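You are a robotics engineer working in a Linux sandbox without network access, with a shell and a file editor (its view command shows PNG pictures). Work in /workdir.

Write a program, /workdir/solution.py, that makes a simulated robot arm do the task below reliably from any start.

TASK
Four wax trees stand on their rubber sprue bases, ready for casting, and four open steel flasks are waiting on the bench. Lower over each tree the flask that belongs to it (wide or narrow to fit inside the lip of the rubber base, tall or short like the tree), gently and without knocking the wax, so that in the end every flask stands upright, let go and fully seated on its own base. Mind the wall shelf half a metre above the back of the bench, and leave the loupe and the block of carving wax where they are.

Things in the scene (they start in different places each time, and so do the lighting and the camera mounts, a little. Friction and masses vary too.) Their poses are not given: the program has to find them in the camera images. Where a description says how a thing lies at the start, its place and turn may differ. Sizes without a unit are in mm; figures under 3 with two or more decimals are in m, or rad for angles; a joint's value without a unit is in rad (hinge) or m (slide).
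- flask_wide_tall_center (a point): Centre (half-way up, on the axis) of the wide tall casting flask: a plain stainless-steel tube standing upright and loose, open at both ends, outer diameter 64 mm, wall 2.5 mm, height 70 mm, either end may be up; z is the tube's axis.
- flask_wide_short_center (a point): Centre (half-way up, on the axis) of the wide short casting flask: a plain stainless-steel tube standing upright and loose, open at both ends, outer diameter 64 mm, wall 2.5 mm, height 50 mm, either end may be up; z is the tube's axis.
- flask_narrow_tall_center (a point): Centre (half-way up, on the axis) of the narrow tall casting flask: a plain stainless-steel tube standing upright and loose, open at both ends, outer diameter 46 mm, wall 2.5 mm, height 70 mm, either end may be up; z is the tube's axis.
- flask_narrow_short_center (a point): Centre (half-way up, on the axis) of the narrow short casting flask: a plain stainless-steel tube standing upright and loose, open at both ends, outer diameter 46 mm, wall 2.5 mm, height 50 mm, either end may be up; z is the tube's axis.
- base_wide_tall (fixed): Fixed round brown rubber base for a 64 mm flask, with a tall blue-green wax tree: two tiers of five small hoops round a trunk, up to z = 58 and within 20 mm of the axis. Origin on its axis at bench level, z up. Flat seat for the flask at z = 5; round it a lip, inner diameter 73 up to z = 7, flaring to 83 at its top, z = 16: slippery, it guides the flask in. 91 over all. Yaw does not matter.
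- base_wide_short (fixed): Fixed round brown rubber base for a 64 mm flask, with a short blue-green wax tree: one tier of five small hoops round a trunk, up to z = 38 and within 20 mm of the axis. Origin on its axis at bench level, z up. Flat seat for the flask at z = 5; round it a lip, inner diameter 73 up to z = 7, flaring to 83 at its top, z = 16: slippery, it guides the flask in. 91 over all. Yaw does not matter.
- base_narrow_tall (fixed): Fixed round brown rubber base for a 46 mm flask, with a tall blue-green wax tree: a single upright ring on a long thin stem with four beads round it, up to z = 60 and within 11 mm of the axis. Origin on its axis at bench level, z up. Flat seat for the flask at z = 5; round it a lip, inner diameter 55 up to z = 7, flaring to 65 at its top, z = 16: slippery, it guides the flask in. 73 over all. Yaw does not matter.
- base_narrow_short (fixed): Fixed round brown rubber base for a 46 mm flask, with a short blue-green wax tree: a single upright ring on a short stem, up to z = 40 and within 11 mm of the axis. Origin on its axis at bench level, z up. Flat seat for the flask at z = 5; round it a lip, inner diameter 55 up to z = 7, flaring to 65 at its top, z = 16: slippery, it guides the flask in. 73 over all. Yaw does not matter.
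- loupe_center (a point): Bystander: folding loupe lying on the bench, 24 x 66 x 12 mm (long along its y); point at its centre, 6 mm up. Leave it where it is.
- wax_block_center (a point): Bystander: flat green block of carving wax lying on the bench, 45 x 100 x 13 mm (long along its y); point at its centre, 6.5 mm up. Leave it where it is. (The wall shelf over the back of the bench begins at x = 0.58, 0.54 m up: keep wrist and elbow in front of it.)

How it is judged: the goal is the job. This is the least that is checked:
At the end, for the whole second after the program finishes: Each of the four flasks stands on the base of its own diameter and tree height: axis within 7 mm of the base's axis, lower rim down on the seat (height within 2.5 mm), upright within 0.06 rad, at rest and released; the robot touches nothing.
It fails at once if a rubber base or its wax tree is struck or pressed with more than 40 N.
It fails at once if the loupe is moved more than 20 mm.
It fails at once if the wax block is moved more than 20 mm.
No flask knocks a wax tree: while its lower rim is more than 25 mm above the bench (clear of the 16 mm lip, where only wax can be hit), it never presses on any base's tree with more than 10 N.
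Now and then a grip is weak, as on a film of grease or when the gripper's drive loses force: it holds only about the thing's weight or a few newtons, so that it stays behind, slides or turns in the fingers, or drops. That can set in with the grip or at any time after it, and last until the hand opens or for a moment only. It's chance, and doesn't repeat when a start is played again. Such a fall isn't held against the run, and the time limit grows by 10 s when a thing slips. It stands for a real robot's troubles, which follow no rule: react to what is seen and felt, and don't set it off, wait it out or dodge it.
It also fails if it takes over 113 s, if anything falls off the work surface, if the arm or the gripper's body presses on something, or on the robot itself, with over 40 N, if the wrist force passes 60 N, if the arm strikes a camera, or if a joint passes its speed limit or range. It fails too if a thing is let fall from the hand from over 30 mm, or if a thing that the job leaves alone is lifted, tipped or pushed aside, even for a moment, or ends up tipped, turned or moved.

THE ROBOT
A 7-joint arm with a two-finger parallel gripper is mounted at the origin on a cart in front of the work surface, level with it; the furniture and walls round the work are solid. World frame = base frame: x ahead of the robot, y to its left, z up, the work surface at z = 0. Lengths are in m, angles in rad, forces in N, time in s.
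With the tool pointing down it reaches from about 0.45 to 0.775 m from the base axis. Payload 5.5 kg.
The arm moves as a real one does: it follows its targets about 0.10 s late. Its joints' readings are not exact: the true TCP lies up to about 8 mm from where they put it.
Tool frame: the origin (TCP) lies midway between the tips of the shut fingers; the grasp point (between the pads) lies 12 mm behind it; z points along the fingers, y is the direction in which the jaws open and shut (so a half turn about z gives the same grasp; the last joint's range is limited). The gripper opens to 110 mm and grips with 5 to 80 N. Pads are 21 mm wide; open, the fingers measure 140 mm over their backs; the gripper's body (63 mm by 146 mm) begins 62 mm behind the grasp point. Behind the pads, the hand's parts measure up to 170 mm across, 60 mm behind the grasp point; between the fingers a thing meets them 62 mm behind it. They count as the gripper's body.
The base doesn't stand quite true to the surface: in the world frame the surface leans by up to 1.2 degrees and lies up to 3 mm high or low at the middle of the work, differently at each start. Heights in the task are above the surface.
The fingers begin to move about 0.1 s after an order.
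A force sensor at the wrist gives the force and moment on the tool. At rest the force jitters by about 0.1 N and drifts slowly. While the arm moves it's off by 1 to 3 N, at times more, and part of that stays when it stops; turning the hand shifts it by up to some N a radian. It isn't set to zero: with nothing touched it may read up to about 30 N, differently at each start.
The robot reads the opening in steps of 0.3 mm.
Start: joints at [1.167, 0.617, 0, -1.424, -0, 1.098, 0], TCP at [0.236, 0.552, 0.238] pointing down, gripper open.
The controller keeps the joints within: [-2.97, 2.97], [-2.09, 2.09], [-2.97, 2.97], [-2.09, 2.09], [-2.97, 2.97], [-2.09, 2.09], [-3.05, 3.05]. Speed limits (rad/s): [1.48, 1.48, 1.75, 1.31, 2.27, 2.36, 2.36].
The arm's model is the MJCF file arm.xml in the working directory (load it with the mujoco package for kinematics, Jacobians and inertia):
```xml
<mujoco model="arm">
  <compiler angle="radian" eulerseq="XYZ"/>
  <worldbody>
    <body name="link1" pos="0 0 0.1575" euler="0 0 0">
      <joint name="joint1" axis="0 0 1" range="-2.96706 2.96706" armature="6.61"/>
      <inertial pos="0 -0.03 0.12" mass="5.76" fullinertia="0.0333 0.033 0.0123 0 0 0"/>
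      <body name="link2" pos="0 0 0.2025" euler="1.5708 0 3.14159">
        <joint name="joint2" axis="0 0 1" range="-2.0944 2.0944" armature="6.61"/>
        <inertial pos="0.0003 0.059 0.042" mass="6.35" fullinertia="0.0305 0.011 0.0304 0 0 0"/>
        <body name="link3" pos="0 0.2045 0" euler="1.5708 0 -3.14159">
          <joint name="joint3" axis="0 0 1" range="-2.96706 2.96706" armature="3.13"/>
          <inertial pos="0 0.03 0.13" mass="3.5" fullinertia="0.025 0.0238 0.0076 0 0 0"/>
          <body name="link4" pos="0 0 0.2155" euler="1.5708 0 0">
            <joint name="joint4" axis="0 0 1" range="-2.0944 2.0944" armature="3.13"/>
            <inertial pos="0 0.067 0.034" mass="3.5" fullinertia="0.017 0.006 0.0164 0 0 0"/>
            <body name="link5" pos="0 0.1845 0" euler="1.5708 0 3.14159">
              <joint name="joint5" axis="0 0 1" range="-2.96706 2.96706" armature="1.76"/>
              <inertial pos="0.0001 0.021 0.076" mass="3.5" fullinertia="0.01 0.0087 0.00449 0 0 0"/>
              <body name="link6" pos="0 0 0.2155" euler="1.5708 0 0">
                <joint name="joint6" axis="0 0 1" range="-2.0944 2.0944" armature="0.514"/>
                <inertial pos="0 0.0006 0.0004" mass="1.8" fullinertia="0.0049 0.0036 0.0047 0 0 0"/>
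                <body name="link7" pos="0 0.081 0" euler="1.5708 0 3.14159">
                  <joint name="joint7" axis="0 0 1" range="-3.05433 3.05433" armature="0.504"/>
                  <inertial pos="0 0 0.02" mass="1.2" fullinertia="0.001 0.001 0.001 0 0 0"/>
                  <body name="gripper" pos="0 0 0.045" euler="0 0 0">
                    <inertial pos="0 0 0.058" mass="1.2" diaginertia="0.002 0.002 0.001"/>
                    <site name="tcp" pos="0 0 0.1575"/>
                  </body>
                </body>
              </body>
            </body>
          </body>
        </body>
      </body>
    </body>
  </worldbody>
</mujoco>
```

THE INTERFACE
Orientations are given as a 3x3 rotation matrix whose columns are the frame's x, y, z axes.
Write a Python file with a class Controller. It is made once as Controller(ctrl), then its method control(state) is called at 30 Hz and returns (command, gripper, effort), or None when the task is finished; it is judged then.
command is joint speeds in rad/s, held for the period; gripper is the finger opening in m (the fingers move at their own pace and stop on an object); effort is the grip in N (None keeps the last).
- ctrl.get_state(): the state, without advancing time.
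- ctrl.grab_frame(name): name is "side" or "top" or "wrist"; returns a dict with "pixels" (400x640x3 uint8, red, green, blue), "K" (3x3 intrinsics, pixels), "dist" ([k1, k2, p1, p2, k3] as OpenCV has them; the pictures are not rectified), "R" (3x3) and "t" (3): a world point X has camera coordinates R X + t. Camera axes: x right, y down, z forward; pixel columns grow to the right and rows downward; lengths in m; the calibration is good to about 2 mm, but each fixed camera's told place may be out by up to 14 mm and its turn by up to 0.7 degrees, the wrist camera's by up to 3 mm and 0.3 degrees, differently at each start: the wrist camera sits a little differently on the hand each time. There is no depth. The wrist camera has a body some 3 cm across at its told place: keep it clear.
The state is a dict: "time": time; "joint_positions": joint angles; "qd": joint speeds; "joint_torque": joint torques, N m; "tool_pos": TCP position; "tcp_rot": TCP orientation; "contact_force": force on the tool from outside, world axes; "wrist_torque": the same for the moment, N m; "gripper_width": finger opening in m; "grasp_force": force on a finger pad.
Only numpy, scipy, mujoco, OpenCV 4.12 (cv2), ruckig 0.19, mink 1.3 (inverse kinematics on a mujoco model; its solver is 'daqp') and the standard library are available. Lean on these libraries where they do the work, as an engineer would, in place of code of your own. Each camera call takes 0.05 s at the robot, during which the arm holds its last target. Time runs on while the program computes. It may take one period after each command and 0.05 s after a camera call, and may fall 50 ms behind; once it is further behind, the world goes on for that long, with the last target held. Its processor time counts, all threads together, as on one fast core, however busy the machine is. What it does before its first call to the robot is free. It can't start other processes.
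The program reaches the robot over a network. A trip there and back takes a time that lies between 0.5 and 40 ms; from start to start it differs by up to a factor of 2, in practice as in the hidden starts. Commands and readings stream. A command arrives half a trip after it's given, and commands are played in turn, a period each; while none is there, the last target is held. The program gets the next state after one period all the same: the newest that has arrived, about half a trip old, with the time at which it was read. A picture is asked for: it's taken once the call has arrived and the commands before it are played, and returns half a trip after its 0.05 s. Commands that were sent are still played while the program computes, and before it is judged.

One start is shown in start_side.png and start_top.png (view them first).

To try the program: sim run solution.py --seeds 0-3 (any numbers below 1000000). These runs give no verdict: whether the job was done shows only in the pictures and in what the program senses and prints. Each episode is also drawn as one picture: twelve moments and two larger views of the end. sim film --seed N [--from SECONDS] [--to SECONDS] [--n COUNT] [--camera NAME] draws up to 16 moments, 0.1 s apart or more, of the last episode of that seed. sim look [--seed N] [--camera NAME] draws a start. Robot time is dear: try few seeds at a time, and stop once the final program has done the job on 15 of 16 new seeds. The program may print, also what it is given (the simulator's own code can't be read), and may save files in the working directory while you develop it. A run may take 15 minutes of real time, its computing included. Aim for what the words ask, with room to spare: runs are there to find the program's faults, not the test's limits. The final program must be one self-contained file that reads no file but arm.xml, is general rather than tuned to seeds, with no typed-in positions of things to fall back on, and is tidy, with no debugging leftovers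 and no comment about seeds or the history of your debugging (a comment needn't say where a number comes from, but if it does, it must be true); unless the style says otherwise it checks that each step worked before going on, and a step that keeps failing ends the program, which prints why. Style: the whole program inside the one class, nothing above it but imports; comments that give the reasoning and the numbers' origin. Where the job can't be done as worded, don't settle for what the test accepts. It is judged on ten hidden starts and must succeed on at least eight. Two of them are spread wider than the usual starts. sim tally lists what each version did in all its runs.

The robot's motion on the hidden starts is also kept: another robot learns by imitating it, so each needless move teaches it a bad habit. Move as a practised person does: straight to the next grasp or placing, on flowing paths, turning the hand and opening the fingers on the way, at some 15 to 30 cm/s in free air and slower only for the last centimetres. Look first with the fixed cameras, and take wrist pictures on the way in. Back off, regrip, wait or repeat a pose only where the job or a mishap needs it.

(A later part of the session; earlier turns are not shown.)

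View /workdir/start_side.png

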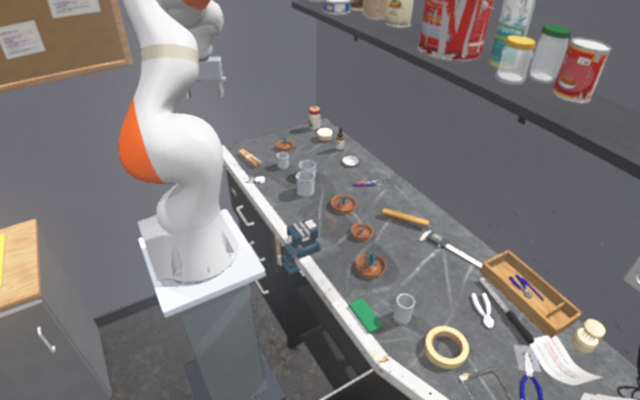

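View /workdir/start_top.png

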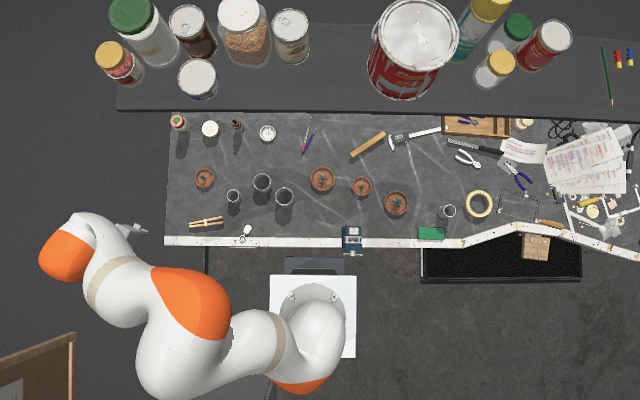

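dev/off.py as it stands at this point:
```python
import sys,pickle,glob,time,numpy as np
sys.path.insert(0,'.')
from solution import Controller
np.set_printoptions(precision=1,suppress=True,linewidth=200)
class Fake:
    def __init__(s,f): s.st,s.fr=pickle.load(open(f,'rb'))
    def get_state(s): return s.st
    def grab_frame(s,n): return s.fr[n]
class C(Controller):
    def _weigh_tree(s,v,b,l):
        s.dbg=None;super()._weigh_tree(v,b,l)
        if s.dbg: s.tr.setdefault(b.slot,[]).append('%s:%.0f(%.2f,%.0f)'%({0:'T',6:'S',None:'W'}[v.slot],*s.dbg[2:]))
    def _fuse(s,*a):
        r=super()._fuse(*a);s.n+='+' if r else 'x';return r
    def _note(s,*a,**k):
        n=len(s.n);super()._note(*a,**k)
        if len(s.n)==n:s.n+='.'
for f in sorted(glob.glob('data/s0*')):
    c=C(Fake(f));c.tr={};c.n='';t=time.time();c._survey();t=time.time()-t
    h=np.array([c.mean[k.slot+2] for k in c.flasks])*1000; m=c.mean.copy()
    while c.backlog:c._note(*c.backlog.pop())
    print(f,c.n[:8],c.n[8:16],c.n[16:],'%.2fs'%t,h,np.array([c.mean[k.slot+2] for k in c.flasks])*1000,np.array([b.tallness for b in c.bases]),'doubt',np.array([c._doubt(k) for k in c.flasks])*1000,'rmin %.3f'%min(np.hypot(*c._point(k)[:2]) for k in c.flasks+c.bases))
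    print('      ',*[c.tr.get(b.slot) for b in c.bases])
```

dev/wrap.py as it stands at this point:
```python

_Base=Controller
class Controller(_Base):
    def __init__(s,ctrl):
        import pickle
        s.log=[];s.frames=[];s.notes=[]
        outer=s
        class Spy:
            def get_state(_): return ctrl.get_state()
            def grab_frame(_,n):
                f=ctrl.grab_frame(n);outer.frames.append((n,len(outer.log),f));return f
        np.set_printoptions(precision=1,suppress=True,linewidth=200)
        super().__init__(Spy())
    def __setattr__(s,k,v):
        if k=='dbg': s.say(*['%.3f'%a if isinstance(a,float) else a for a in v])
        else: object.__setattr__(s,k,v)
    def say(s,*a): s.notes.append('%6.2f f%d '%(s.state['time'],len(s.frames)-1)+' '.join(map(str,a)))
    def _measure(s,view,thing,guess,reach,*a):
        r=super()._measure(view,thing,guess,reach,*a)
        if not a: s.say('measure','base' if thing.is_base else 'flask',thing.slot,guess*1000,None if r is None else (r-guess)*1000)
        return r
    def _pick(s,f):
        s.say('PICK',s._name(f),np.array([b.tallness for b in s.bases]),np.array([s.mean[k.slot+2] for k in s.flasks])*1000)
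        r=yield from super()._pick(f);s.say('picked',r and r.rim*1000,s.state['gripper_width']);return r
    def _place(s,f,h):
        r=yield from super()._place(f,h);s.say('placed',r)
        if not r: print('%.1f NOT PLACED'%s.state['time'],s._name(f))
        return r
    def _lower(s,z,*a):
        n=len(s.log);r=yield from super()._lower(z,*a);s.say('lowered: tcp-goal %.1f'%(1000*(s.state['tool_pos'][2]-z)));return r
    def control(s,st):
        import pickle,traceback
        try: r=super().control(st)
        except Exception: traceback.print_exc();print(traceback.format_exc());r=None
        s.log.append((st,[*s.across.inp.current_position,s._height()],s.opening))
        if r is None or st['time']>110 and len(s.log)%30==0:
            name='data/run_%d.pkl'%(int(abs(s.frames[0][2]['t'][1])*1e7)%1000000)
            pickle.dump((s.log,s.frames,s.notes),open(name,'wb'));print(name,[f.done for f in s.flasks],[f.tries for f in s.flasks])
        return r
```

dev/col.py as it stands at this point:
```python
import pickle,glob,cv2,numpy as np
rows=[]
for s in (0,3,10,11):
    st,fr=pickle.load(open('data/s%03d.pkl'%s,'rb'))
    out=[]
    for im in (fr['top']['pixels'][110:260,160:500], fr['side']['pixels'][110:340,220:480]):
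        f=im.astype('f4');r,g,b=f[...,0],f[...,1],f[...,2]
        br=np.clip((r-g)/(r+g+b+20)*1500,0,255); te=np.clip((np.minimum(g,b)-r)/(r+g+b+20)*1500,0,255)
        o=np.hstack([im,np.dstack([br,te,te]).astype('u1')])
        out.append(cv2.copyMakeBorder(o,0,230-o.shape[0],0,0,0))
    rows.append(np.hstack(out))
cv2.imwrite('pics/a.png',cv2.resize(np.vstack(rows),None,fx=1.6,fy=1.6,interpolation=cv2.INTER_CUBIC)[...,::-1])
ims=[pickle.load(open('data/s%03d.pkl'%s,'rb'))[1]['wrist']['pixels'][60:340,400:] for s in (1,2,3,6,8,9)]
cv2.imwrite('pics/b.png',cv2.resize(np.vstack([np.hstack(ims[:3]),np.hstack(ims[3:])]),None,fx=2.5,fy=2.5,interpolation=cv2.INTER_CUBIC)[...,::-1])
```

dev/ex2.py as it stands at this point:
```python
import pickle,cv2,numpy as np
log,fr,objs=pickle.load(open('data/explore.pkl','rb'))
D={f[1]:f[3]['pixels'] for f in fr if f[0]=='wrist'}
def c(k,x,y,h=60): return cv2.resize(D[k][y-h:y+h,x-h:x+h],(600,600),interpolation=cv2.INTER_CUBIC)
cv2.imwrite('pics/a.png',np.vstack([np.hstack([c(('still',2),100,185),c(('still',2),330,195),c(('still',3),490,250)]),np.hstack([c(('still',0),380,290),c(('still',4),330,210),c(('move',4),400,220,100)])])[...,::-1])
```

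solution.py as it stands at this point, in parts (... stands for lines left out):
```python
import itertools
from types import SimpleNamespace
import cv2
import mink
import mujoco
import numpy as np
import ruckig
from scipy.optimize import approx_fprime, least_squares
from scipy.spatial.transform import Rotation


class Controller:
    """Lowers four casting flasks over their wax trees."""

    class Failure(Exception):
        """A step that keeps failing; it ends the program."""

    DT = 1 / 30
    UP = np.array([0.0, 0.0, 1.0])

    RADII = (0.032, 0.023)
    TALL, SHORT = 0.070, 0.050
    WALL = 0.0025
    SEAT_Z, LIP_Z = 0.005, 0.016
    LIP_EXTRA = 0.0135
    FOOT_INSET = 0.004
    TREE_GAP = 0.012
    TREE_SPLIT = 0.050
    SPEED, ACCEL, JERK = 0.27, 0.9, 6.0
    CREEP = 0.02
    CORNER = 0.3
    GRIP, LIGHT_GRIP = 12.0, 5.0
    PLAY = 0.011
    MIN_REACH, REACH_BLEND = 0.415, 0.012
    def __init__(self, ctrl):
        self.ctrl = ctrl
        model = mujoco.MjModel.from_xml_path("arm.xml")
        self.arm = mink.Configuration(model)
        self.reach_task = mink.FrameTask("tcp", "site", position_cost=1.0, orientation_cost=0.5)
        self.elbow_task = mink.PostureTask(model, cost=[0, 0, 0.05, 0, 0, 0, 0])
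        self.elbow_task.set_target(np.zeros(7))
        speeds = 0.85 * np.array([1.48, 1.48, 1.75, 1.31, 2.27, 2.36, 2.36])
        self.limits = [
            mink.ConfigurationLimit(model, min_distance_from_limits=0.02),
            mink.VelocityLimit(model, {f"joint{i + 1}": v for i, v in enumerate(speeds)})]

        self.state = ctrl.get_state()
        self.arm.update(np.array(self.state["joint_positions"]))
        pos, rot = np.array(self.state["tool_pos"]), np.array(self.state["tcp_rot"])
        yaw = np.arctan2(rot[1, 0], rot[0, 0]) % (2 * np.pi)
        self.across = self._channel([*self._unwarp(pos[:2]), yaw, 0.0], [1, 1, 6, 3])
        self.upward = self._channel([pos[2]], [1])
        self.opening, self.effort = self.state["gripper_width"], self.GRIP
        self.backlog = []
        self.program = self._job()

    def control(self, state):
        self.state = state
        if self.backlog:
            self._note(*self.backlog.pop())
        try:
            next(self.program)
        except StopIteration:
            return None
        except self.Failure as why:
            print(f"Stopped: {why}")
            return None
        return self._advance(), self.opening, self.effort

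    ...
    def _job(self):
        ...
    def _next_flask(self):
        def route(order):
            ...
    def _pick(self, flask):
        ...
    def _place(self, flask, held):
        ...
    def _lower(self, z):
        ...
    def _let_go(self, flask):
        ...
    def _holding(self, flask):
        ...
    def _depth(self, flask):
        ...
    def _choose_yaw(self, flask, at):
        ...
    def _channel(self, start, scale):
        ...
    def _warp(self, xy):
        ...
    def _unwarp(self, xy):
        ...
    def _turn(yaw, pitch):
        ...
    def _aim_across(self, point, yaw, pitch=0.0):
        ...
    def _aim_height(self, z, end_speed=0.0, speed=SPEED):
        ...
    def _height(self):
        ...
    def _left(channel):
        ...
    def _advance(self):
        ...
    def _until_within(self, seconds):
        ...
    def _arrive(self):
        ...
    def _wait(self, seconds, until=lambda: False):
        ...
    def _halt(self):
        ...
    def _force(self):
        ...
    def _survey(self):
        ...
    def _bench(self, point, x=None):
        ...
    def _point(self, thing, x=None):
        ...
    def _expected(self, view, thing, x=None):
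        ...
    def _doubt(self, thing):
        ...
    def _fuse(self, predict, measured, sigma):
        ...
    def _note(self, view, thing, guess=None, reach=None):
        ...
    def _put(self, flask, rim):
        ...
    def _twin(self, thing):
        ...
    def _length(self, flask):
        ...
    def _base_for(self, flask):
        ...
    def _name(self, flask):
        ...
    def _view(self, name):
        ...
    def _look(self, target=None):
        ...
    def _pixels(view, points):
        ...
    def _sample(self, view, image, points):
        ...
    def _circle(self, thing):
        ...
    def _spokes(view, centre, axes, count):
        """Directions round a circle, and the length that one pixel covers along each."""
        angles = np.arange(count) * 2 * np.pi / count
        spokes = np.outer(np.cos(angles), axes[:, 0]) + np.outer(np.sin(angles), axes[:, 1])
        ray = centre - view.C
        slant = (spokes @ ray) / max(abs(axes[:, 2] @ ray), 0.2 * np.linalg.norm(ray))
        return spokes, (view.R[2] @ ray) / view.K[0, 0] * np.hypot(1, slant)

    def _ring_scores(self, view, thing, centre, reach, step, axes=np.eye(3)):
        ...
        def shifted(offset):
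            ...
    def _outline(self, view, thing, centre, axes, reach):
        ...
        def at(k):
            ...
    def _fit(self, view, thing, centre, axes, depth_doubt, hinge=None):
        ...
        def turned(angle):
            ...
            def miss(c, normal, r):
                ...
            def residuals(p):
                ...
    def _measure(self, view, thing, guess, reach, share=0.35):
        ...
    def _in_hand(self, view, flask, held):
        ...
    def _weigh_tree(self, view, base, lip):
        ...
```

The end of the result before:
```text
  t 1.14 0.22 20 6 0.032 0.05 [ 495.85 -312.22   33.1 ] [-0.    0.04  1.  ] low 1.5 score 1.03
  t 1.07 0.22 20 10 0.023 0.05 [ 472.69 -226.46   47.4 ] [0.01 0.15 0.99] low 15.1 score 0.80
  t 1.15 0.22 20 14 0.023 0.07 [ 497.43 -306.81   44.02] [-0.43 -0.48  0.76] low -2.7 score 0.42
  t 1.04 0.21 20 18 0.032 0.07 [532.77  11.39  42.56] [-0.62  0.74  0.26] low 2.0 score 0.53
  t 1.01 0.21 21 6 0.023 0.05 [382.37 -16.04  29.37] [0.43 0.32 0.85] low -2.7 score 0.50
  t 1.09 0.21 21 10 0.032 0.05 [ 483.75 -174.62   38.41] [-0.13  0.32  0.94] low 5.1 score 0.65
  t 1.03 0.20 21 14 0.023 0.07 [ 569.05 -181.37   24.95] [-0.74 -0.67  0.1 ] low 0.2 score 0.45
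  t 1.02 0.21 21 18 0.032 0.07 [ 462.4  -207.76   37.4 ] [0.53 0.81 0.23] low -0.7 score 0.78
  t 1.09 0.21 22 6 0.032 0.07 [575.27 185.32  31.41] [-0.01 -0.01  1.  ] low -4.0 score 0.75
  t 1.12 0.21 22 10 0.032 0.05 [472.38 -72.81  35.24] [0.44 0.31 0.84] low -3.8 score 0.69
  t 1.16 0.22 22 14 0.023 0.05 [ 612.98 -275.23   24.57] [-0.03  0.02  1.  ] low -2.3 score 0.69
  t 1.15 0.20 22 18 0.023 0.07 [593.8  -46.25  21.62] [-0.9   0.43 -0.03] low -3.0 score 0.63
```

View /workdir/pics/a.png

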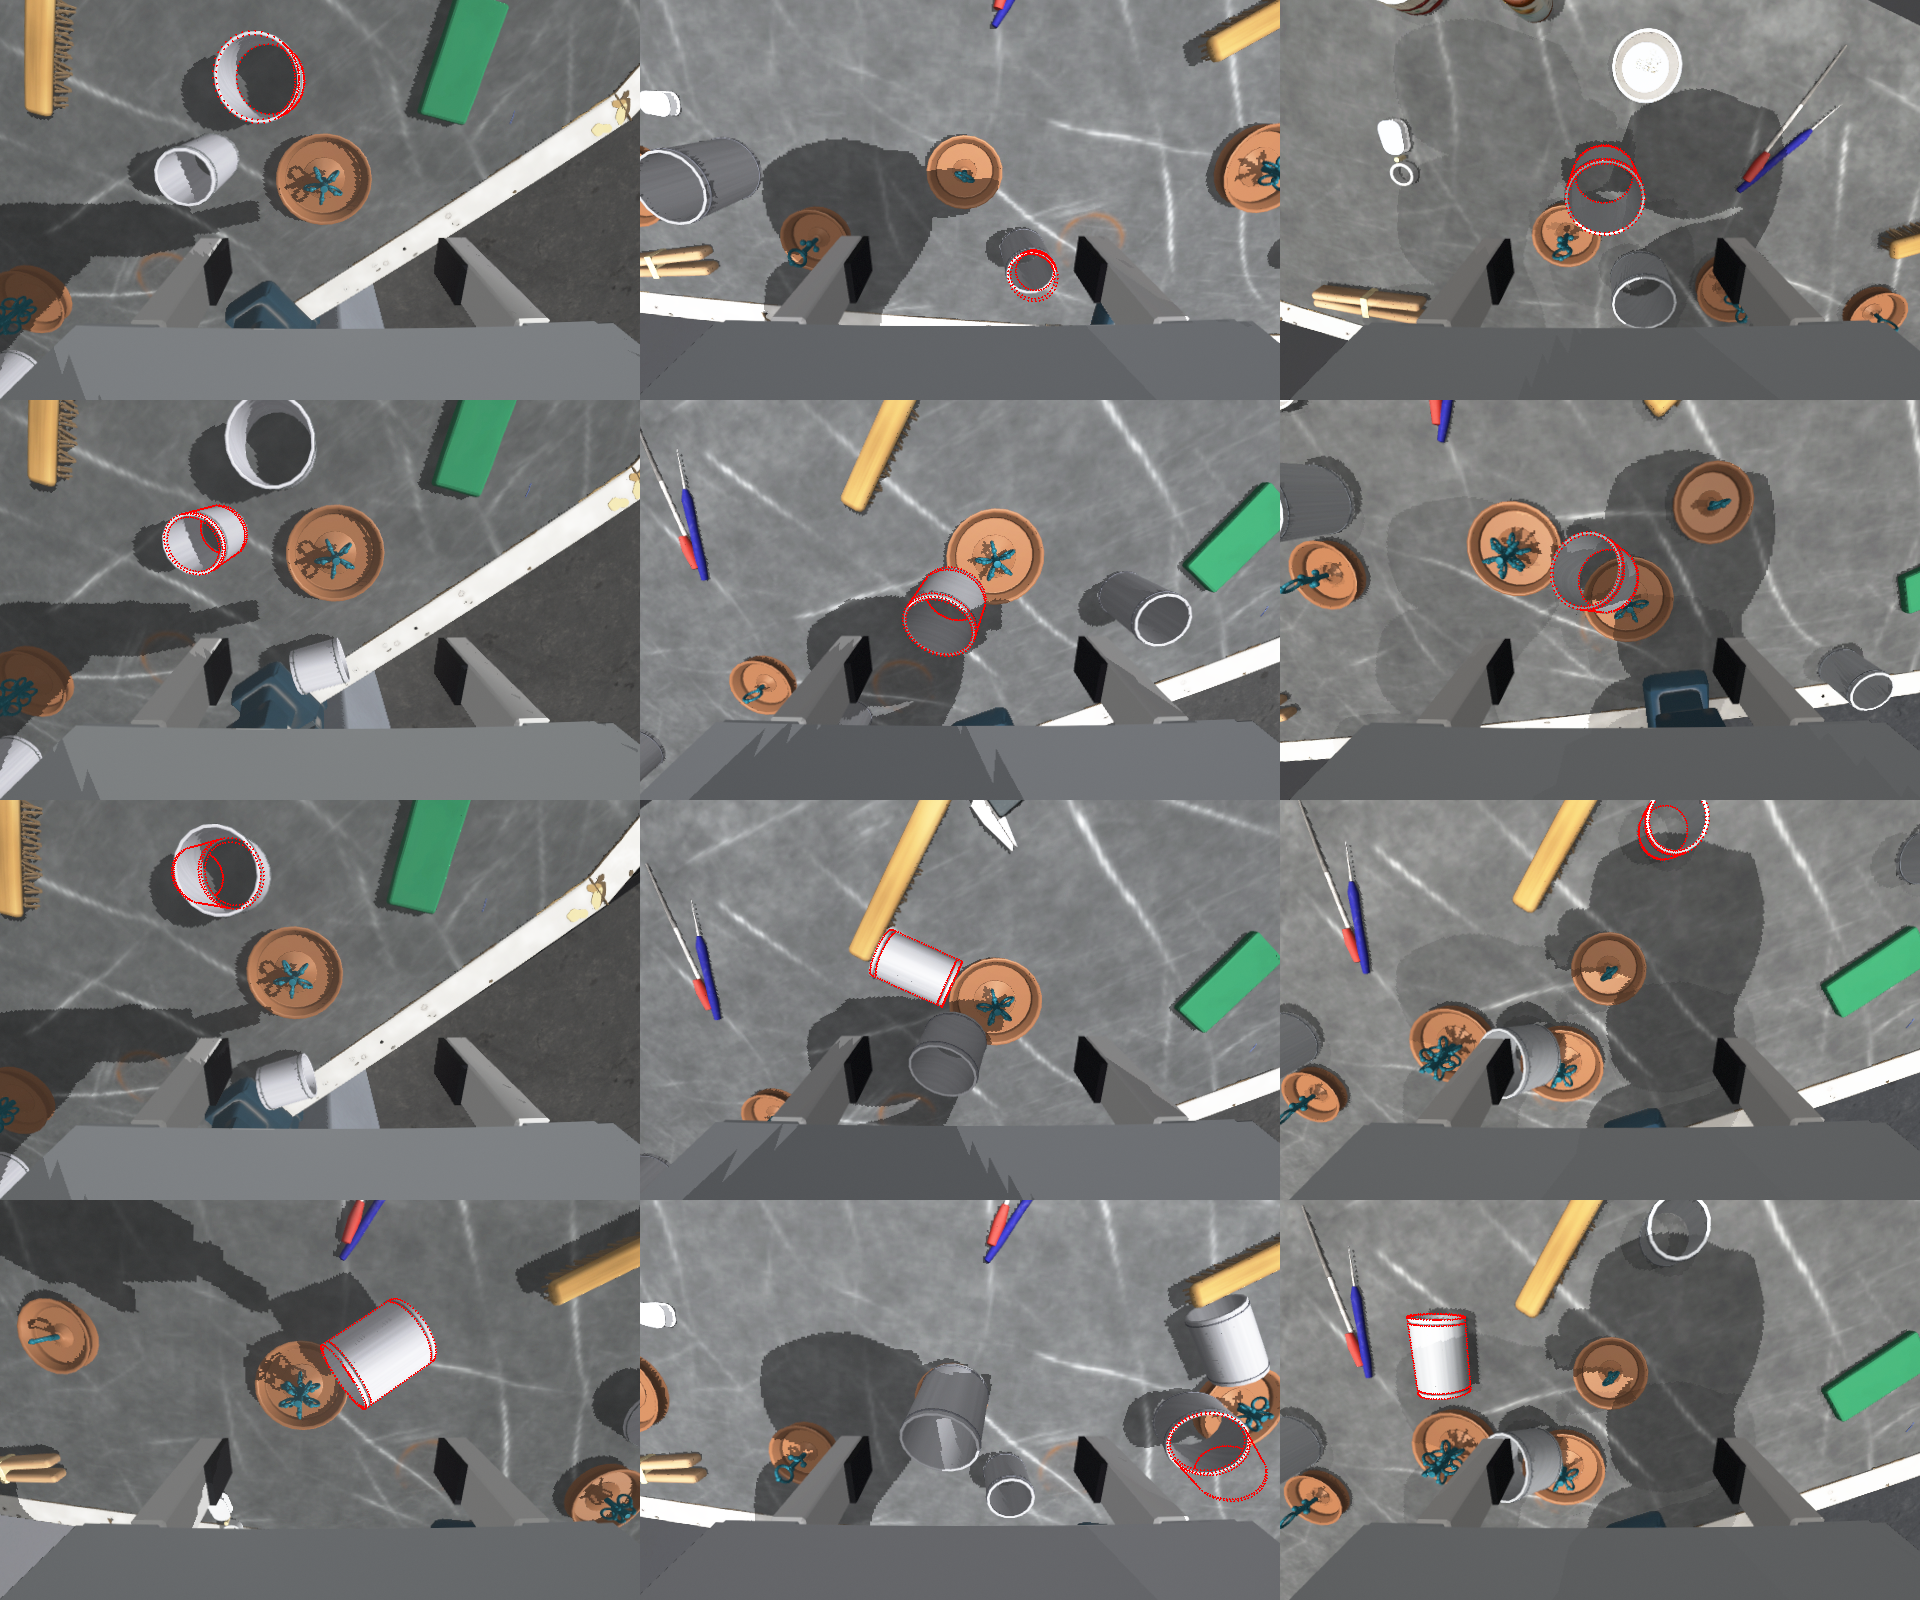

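```bash
cd /workdir; cp solution.py dev/v1.py; cat > solution.py <<'E'
import itertools
from types import SimpleNamespace

import cv2
import mink
import mujoco
import numpy as np
import ruckig
from scipy.optimize import approx_fprime, least_squares
from scipy.spatial.transform import Rotation


class Controller:
    """Lowers four casting flasks over their wax trees.

    The fixed cameras find and sort the flasks and bases. Each flask is then gripped from above
    round its outside, carried just over the others and lowered until the seat is felt. A wrist
    picture on the way in gives the last millimetres. It shows the flask in the hand and its base
    together, so the errors of the joint readings and of the camera's mount largely cancel.
    A flask that slips is looked for, stood up again if it has fallen over, and fetched anew.

    The job is written as a generator that sets targets and yields once a control period.
    """

    class Failure(Exception):
        """A step that keeps failing or can't be done; it ends the program."""

    class Slip(Exception):
        """The flask has left the fingers."""

    DT = 1 / 30
    UP = np.array([0.0, 0.0, 1.0])

    # Sizes from the task.
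    RADII = (0.032, 0.023)
    TALL, SHORT, WALL = 0.070, 0.050, 0.0025
    SEAT_Z, LIP_Z, TREE_Z = 0.005, 0.016, 0.060
    LIP_EXTRA = 0.0135      # a base's outer radius less its flask's
    TREE_GAP = 0.012        # a flask's outer radius less its tree's
    PAD = 0.012             # from the grasp point to the TCP
    WRIST = 0.2835          # from the wrist's centre to the TCP (arm.xml)
    SHELF = np.array([0.58, 0.54])      # x and z of the shelf's front edge

    # Sizes estimated from wrist pictures.
    FOOT_INSET = 0.004      # a base's wall tapers towards the bench
    EDGE_Z = 0.0145         # height at which the rounded lip's outline appears
    BAND = 0.005            # a dark line runs round a flask this far from each end

    # With these limits the last CORNER seconds of a move cover 24 mm, as do the first of a
    # descent. Overlapping the two rounds the corner and still centres the hand above the trees.
    SPEED, ACCEL, JERK = 0.27, 0.9, 6.0
    CORNER = 0.3
    CREEP = 0.02
    PLAY = 0.011            # between each open finger and the flask
    # The arm is stiff, so what limits the force on a base is the flask sliding in the fingers,
    # at about 2.2 times the grip (measured). A flask weighs under 3 N.
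    LIGHT_GRIP, GRIP, FIRM_GRIP = 5.0, 10.0, 16.0
    # The elbow's limit keeps the wrist this far from the base axis; paths bend round that circle.
    MIN_REACH, REACH_BLEND = 0.417, 0.012

    TURNS = 12              # edge directions told apart when matching a whole tube

    def __init__(self, ctrl):
        self.ctrl = ctrl
        self.model = mujoco.MjModel.from_xml_path("arm.xml")
        self.arm = mink.Configuration(self.model)
        self.reach_task = mink.FrameTask("tcp", "site", position_cost=1.0, orientation_cost=0.5)
        self.elbow_task = mink.PostureTask(self.model, cost=[0, 0, 0.05, 0, 0, 0, 0])
        self.elbow_task.set_target(np.zeros(7))
        speeds = 0.85 * np.array([1.48, 1.48, 1.75, 1.31, 2.27, 2.36, 2.36])
        self.limits = [
            mink.ConfigurationLimit(self.model, min_distance_from_limits=0.015),
            mink.VelocityLimit(self.model, {f"joint{i + 1}": v for i, v in enumerate(speeds)})]

        self.state = ctrl.get_state()
        self.arm.update(np.array(self.state["joint_positions"]))
        pos, rot = np.array(self.state["tool_pos"]), np.array(self.state["tcp_rot"])
        self.across, self.upward = self._channel(4), self._channel(1)
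        self._aim_across(pos, np.arctan2(rot[1, 0], rot[0, 0]) % (2 * np.pi))
        self._aim_height(pos[2])
        for channel in (self.across, self.upward):
            channel.inp.current_position = channel.inp.target_position
        self.opening, self.effort = self.state["gripper_width"], self.GRIP

        self.bases, self.flasks = [], []
        self.mount = None       # the wrist camera's told pose in the tool frame
        self.held = None        # the flask in the hand and how it sits there
        self.floor = 0.0        # height to rise to before the empty hand may move sideways
        self.backlog = []       # measurements left for later periods, to keep each one short
        self.stalled = 0
        self.program = self._job()

    def control(self, state):
        self.state = state
        if self.backlog:
            self._note(*self.backlog.pop())
        try:
            if self.held and not self._keep_hold():
                self.program.throw(self.Slip())
            else:
                next(self.program)
            return self._advance(), self.opening, self.effort
        except self.Failure as why:
            print(f"Stopped: {why}")
        except StopIteration:
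            pass
        return None

    # ---------------------------------------------------------------- the job

    def _job(self):
        self._survey()
        while not all(flask.seated for flask in self.flasks):
            flask = self._next_flask()
            flask.tries += 1
            if flask.tries > 6:
                raise self.Failure(f"the {self._name(flask)} flask is not seated after six tries")
            try:
                yield from self._pick(flask)
                # Beyond 0.3 rad a tilted hand would hide the base from the camera.
                if self.held and abs(self.held.tilt) > 0.3:
                    yield from self._stand_up(flask)
                elif self.held:
                    yield from self._place(flask)
            except self.Slip:
                self._recoil()
                self.held, self.floor = None, 0.0
                self._put(flask, self.state["tool_pos"], known=False)
        self._aim_height(max(self.floor + 0.02, self._height()))
        yield from self._arrive()

    def _next_flask(self):
        """A flask that is being retried comes first; otherwise the shortest round decides."""
        stops = {}
        for i, flask in enumerate(self.flasks):
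            if flask.tries and not flask.seated:
                return flask
            if not flask.seated:
                stops[i] = [self._point(flask), self._point(self._base_for(flask))]

        def route(order):
            path = [self.state["tool_pos"]] + [stop for i in order for stop in stops[i]]
            return np.linalg.norm(np.diff(path, axis=0), axis=1).sum()

        return self.flasks[min(itertools.permutations(stops), key=route)[0]]

    def _pick(self, flask):
        """Grips the flask and starts to lift it; self.held stays None if that didn't happen."""
        rim, axis = yield from self._approach(flask)
        self._put(flask, rim)
        if self._on_its_base(flask, rim, axis):
            flask.seated = True
            return
        grasp = self._plan_grasp(flask, rim, axis)
        self.opening = 2 * (flask.radius + self.PLAY)
        self._aim_across(grasp.tcp, grasp.yaw, grasp.pitch)
        leans = axis[2] < 0.99
        yield from self._until_within(0.0 if leans or grasp.pitch else self.CORNER + 0.03)

        self.floor = self._bench(rim) + 0.09
        self._aim_height(grasp.tcp[2], speed=0.08 if leans else self.SPEED)
        rest = self._force()
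        while self._left(self.upward) > self.DT:
            # Moving shifts the reading by up to 6 N; more means the fingers landed on something.
            if np.linalg.norm(self._force() - rest) > 12:
                self._recoil()
                flask.known = False
                return
            yield
        self.opening, self.effort = 0.0, self.FIRM_GRIP if leans else self.GRIP
        yield from self._wait(0.9, lambda: self.state["grasp_force"] > 0.6 * self.effort)
        if not self._between_fingers(flask):
            self.opening, flask.known = 2 * (flask.radius + self.PLAY), False
            return
        self.held = SimpleNamespace(flask=flask, rim=grasp.rim, tilt=grasp.tilt, bias=0.0,
                                    width=self.state["gripper_width"], certain=not leans)
        if not leans and not grasp.pitch:
            self._calibrate_hold(self._view("wrist"))

        # From the open bench the lift blends into the carry after 30 mm: the flask is then above
        # its neighbours before it reaches them. One that has fallen among things is first drawn
        # clear, along its axis in case it stands round a tree.
        rise = 0.03
        if leans or self._room(flask, rim[None])[0] < 0.008:
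            rise = self.TREE_Z + 0.005
            if 0.75 < axis[2] < 0.99:
                slope = np.hypot(*axis[:2]) / axis[2]
                self._aim_across(grasp.tcp + rise * axis / axis[2], grasp.yaw, grasp.pitch, slope)
                self._aim_height(grasp.tcp[2] + rise)
                yield from self._arrive()
        self._aim_height(max(self._carry_height(rim), grasp.tcp[2] + rise + 0.005))
        while self._height() < grasp.tcp[2] + rise:
            yield

    def _approach(self, flask):
        """Brings the hand over the flask; returns the centre of its top rim and its axis."""
        rim = self._point(flask)
        yaw = self._plan_yaw(flask, rim - self._depth(flask) * self.UP, 0.0)
        self._aim_height(self._bench(rim) + 0.115)
        while self._height() < min(self.floor, self._bench(rim) + 0.11):
            yield
        self.opening = 2 * (flask.radius + self.PLAY)
        self._aim_across(rim, yaw)
        # A flask placed only by the fixed cameras gets an early look, 13 cm out, so that the
        # correction in the corner is small.
        if flask.tries == 1 and self._doubt(flask) > 0.005 and self._left(self.across) > 0.7:
            yield from self._until_within(0.7)
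            self._look(flask)
            self._aim_across(self._point(flask), yaw)
        yield from self._until_within(self.CORNER - 0.03)
        view = self._look(flask)
        rim = self._measure(view, flask, self._point(flask), 0.012 if flask.known else 0.035,
                            0.4 if flask.known else 0.7)
        # A fallen flask whose rim is not at its usual height leans on something.
        if rim is not None and (flask.known or self._on_its_base(flask, rim, self.UP)
                                or abs(rim[2] - self._bench(rim) - self._length(flask)) < 0.0035):
            return rim, self.UP
        return (yield from self._search(flask))

    def _place(self, flask):
        held = self.held
        for _ in range(3):
            base, lip, yaw = yield from self._carry(flask)
            top = lip + (self.SEAT_Z - self.EDGE_Z + self._length(flask)) * self.UP
            goal = top - self._turn(yaw, -held.tilt) @ held.rim
            self._aim_across(goal, yaw, -held.tilt)
            yield from self._until_within(self.CORNER + 0.03 if held.certain else 0.0)
            if (yield from self._lower(goal[2], 0.005)):
                break
            # Something was met above the lip: rise again and take a fresh look.
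            held.certain = False
            self._aim_height(self._carry_height(lip))
            yield from self._arrive()
        else:
            raise self.Failure(f"the {self._name(flask)} flask keeps catching above its base")

        yield from self._release(flask, top)
        base.lip = lip
        rim = self._measure(self._view("wrist"), flask, top, 0.008, 0.3)
        flask.seated = rim is not None and self._on_its_base(flask, rim, self.UP)
        self._put(flask, top, known=flask.seated)

    def _carry(self, flask):
        """Carries the flask to over its base; returns the base, its lip's centre and the yaw."""
        held = self.held
        while True:
            base = self._base_for(flask)
            lip = self._point(base)
            tcp = lip + (self.SEAT_Z - self.EDGE_Z + self._length(flask) - self._depth(flask)) * self.UP
            yaw = self._plan_yaw(flask, tcp, -held.tilt)
            self._aim_height(self._carry_height(lip))
            self._aim_across(lip - self._turn(yaw, -held.tilt) @ held.rim, yaw, -held.tilt)
            # If the trees are not yet told apart at odds of e^3, look at this one at a slant.
            if abs(base.tallness - self._twin(base).tallness) < 3 and self._left(self.across) > 0.5:
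                yield from self._until_within(0.7)
                self._look(base)
                if self._base_for(flask) is not base:
                    continue
            yield from self._until_within(self.CORNER - 0.05)
            view = self._look(base)
            if self._base_for(flask) is base:
                break
        if not self._still_in_place(view):
            yield from self._arrive()
            self._find_in_hand(self._view("wrist"))
        lip = self._point(base)
        seen = self._measure(view, base, lip, 0.008, 0.3)
        if seen is None:
            if self._doubt(base) > 0.003:
                raise self.Failure(f"the base for the {self._name(flask)} flask can't be seen")
            return base, lip, yaw
        # The flask hides part of the base, which weakens this picture's depth but not its
        # direction: slide along the ray half-way to the height known from all pictures.
        ray = seen - view.C
        return base, seen + ray * (lip[2] - seen[2]) / 2 / ray[2], yaw

    def _lower(self, z, doubt):
        """Sets the held flask down with the TCP at about z. False if it is stopped well above."""
        self._aim_height(z + doubt, -self.CREEP, 0.2)
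        rest, recent, creeping = self._force(), [], False
        while self._left(self.upward) > 0 or not creeping:
            if self._height() < z + 0.025:
                self.effort = self.LIGHT_GRIP
            if not creeping and self._height() < z + doubt + 0.001:
                creeping = True
                self._aim_height(z - doubt - 0.001, speed=self.CREEP)
            recent = recent[-4:] + [self._force()[2]]
            # The lip is 11 mm deep: a flask stopped less far above the seat will slide home.
            if self.state["tool_pos"][2] < z + doubt + 0.007:
                if recent[-1] - recent[0] > 4 or recent[-1] - rest[2] > 7:
                    break
            elif np.linalg.norm(self._force() - rest) > 10:
                self._recoil()
                self.effort = self.GRIP
                return False
            yield
        # Just stop: the flask has slid up in the fingers, so backing off would lift it.
        self.upward.inp.current_velocity = self.upward.inp.current_acceleration = [0.0]
        self._aim_height(self._height())
        return True

    def _release(self, flask, top):
        self.held = None
        self.opening = 2 * (flask.radius + 0.008)
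        self.floor = top[2] + 0.012
        yield from self._wait(1.0, lambda: self.state["gripper_width"] > 2 * flask.radius + 0.005)
        if self._between_fingers(flask):
            raise self.Failure("the fingers don't open")

    def _keep_hold(self):
        """Tightens the grip when the fingers feel the flask shift. False once it is gone."""
        # A sliding flask turns on its facets, which changes the width by a millimetre or so.
        if abs(self.state["gripper_width"] - self.held.width) > 0.0008 and self.effort == self.GRIP:
            self.effort = self.FIRM_GRIP
        return self._between_fingers(self.held.flask)

    def _between_fingers(self, flask):
        return abs(self.state["gripper_width"] - 2 * flask.radius) < 0.005

    def _on_its_base(self, flask, rim, axis):
        """In its lip a flask has 4.5 mm of play; one caught on the lip is further off."""
        base = self._base_for(flask)
        lip = self._point(base) if base.lip is None else base.lip
        off = rim - lip - (self.SEAT_Z - self.EDGE_Z + self._length(flask)) * self.UP
        return bool(np.hypot(*off[:2]) < 0.0065 and abs(off[2]) < 0.005 and axis[2] > 0.99)

    def _depth(self, flask):
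        """How far the fingertips reach below the rim.

        The pads then lie above the centre of mass, so a weakly held flask hangs upright, and
        the tips stay 12 mm over the lip when a short flask is seated.
        """
        return 0.032 if self._length(flask) == self.TALL else 0.027

    def _carry_height(self, over):
        """The held flask clears a seated tall one by 22 mm; more would bring the wrist near the shelf."""
        hanging = self._length(self.held.flask) + self.held.rim[2]
        return self._bench(over) + min(self.SEAT_Z + self.TALL + 0.022 + hanging, 0.145)

    # ---------------------------------------------------------------- a fallen flask

    def _search(self, flask):
        """Looks round for a flask in any pose; a second viewpoint confirms what the first shows."""
        start = self._point(flask)
        outward = start * [1, 1, 0] / np.hypot(*start[:2])
        along = np.cross(self.UP, outward)
        self.opening = 0.11
        # One picture covers about 0.3 m outwards by 0.5 m along the bench.
        for spot in (start, start - 0.1 * outward, start + 0.22 * along, start - 0.22 * along):
            first = yield from self._look_from(spot, flask)
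            poses, score = self._polish([first], flask, self._tube_candidates(first, flask, first.pos, 0.25))
            if score < 0.25:
                continue
            centre = poses[0, :3]
            aside = 0.045 * np.copysign(1, (centre - first.pos) @ along) * along
            second = yield from self._look_from(centre + aside - 0.02 * outward, flask)
            poses = np.vstack([poses, self._tube_candidates(second, flask, centre, 0.025)])
            poses, score = self._polish([first, second], flask, poses)
            self.dbg = ("search", poses[0, :3] * 1000, poses[0, 3:] * 100, float(score))
            if score > 0.3:
                centre, axis = poses[0, :3], poses[0, 3:] * np.copysign(1, poses[0, 5])
                rim = centre + self._length(flask) / 2 * axis
                if axis[2] > 0.99:
                    seen = self._measure(second, flask, rim, 0.006, 0.4)
                    return (rim if seen is None else seen), self.UP
                return rim, axis
        raise self.Failure(f"the {self._name(flask)} flask can't be found")

    def _look_from(self, spot, flask):
        spot = np.array([min(spot[0], self.SHELF[0] - 0.04), np.clip(spot[1], -0.55, 0.55), 0])
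        self._aim_height(self._bench(spot) + 0.135)
        self._aim_across(spot, self._outward(spot))
        yield from self._arrive()
        yield from self._wait(0.15)
        view = self._view("wrist")
        others = [self._flask_hull(view, f) for f in self.flasks if f is not flask and f.known]
        view.edges = self._edge_maps(view, self._cover(view, self._hand_hulls(view) + others))
        return view

    def _stand_up(self, flask):
        """Turns a flask gripped at a slant upright and sets it on a free spot, to be gripped anew."""
        held, here = self.held, np.array(self.state["tool_pos"])
        # Turning about the pads, the flask's far corner sweeps 60 mm.
        height = self._bench(here) + self.TALL + 0.065
        self._aim_height(height)
        while self._height() < height - 0.03:
            yield
        goal, top, yaw = self._plan_spot(flask, here, height)
        self._aim_across(goal, yaw, -held.tilt)
        yield from self._until_within(0.1)
        if not (yield from self._lower(goal[2], 0.012)):
            raise self.Failure(f"something is in the way of standing the {self._name(flask)} flask up")
        yield from self._release(flask, top + 0.025 * self.UP)
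        self._put(flask, top, known=False)

    # ---------------------------------------------------------------- choosing hand poses

    @staticmethod
    def _outward(point):
        """The yaw that puts the camera on the far side and the last joint mid-range."""
        return np.pi + np.arctan2(point[1], point[0])

    def _yaws(self, point, span):
        """Yaws within span degrees of outward, and their cost: turning, and using up the joint."""
        now = self.across.inp.target_position[2]
        yaws = now + np.radians(np.arange(-300, 301, 5))
        off = yaws - self._outward(point)
        keep = np.abs(off) < np.radians(span)
        return yaws[keep], (np.abs(yaws - now) + 0.5 * off ** 2)[keep]

    def _plan_yaw(self, flask, tcp, pitch):
        yaws, cost = self._yaws(tcp, 125)
        rots = self._turn(yaws, np.full_like(yaws, pitch))
        return yaws[np.argmin(cost + self._crowding(flask, np.tile(tcp, (len(yaws), 1)), rots))]

    def _plan_grasp(self, flask, rim, axis):
        """Chooses yaw and pitch with the jaws across the tube.

        The hand tilts only for a flask that leans, lies, or stands too near the robot. A lying
        flask is gripped at about 45 degrees, so that it is upright at 45 degrees the other way.
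        """
        simple = axis[2] > 0.99 and np.hypot(*rim[:2]) > self.MIN_REACH + 0.001
        if simple and np.hypot(*(rim - self.across.goal)[:2]) < 0.012:
            yaws, turning = np.array(self.across.inp.target_position[2:3]), np.zeros(1)
        else:
            yaws, turning = self._yaws(rim, 125 if simple else 175)
        pitches = np.zeros(1) if simple else np.radians(np.arange(-52.5, 53, 7.5))
        i, j, end = np.indices((len(yaws), len(pitches), 2 if axis[2] < 0.3 else 1)).reshape(3, -1)
        yaw, pitch = yaws[i], pitches[j]
        rots = self._turn(yaw, pitch)
        axes = np.where(end[:, None], -axis, axis)
        rims = rim - end[:, None] * self._length(flask) * axis
        # On a lying tube the pads sit a little high, which keeps the tips off the bench.
        tcps = (rims - (self._depth(flask) - self.PAD) * axes + self.PAD * rots[:, :, 2]
                + 0.004 * (1 - axis[2]) * self.UP)
        down = np.einsum("nij,ni->nj", rots, -axes)
        tilt = np.arctan2(down[:, 0], down[:, 2])
        cost = (0.5 * turning[i] + self._crowding(flask, tcps, rots) + 60 * down[:, 1] ** 2
                + 1.5 * (np.abs(pitch) + np.abs(tilt) + (np.abs(tilt) > 0.3)))
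        cost[(np.abs(tilt) > 0.93) | (np.abs(down[:, 1]) > 0.25)] = np.inf
        above = self._bench(rim) + 0.135
        for k in np.argsort(cost)[:min(np.isfinite(cost).sum(), 80)]:
            if simple or self._reachable([(*tcps[k, :2], above, yaw[k], pitch[k]), (*tcps[k], yaw[k], pitch[k])]):
                self.dbg = ("grasp", tcps[k] * 1000, float(yaw[k]), float(pitch[k]), float(tilt[k]), float(cost[k]))
                return SimpleNamespace(tcp=tcps[k], yaw=yaw[k], pitch=pitch[k], tilt=tilt[k],
                                       rim=rots[k].T @ (rims[k] - tcps[k]))
        raise self.Failure(f"the {self._name(flask)} flask lies where the hand can't grip it")

    def _plan_spot(self, flask, here, height):
        """A bare patch near here, within the part of the bench where the things stood at first."""
        held = self.held
        steps = np.arange(-0.2, 0.21, 0.025)
        spots = here + np.array([(x, y, 0) for x in steps for y in steps])
        reach = np.hypot(spots[:, 0], spots[:, 1])
        spots = spots[(spots[:, :2] > self.area[0]).all(1) & (spots[:, :2] < self.area[1]).all(1)
                      & (reach > 0.46) & (reach < 0.72)]
        spots[:, 2] = self._bench(spots.T)
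        spots = spots[(self._room(flask, spots) > 0.02) & (self._clutter_gap(spots) > flask.radius + 0.015)]
        yaws, turning = (a[::3] for a in self._yaws(here, 175))
        i, j = np.indices((len(spots), len(yaws))).reshape(2, -1)
        if len(i):
            rots = self._turn(yaws[j], np.full(len(j), -held.tilt))
            tops = spots[i] + self._length(flask) * self.UP
            tcps = tops - rots @ held.rim
            cost = (8 * np.linalg.norm((tops - here)[:, :2], axis=1) + 0.7 * turning[j]
                    + self._crowding(flask, tcps, rots))
            for k in np.argsort(cost)[:200]:
                yaw = yaws[j[k]]
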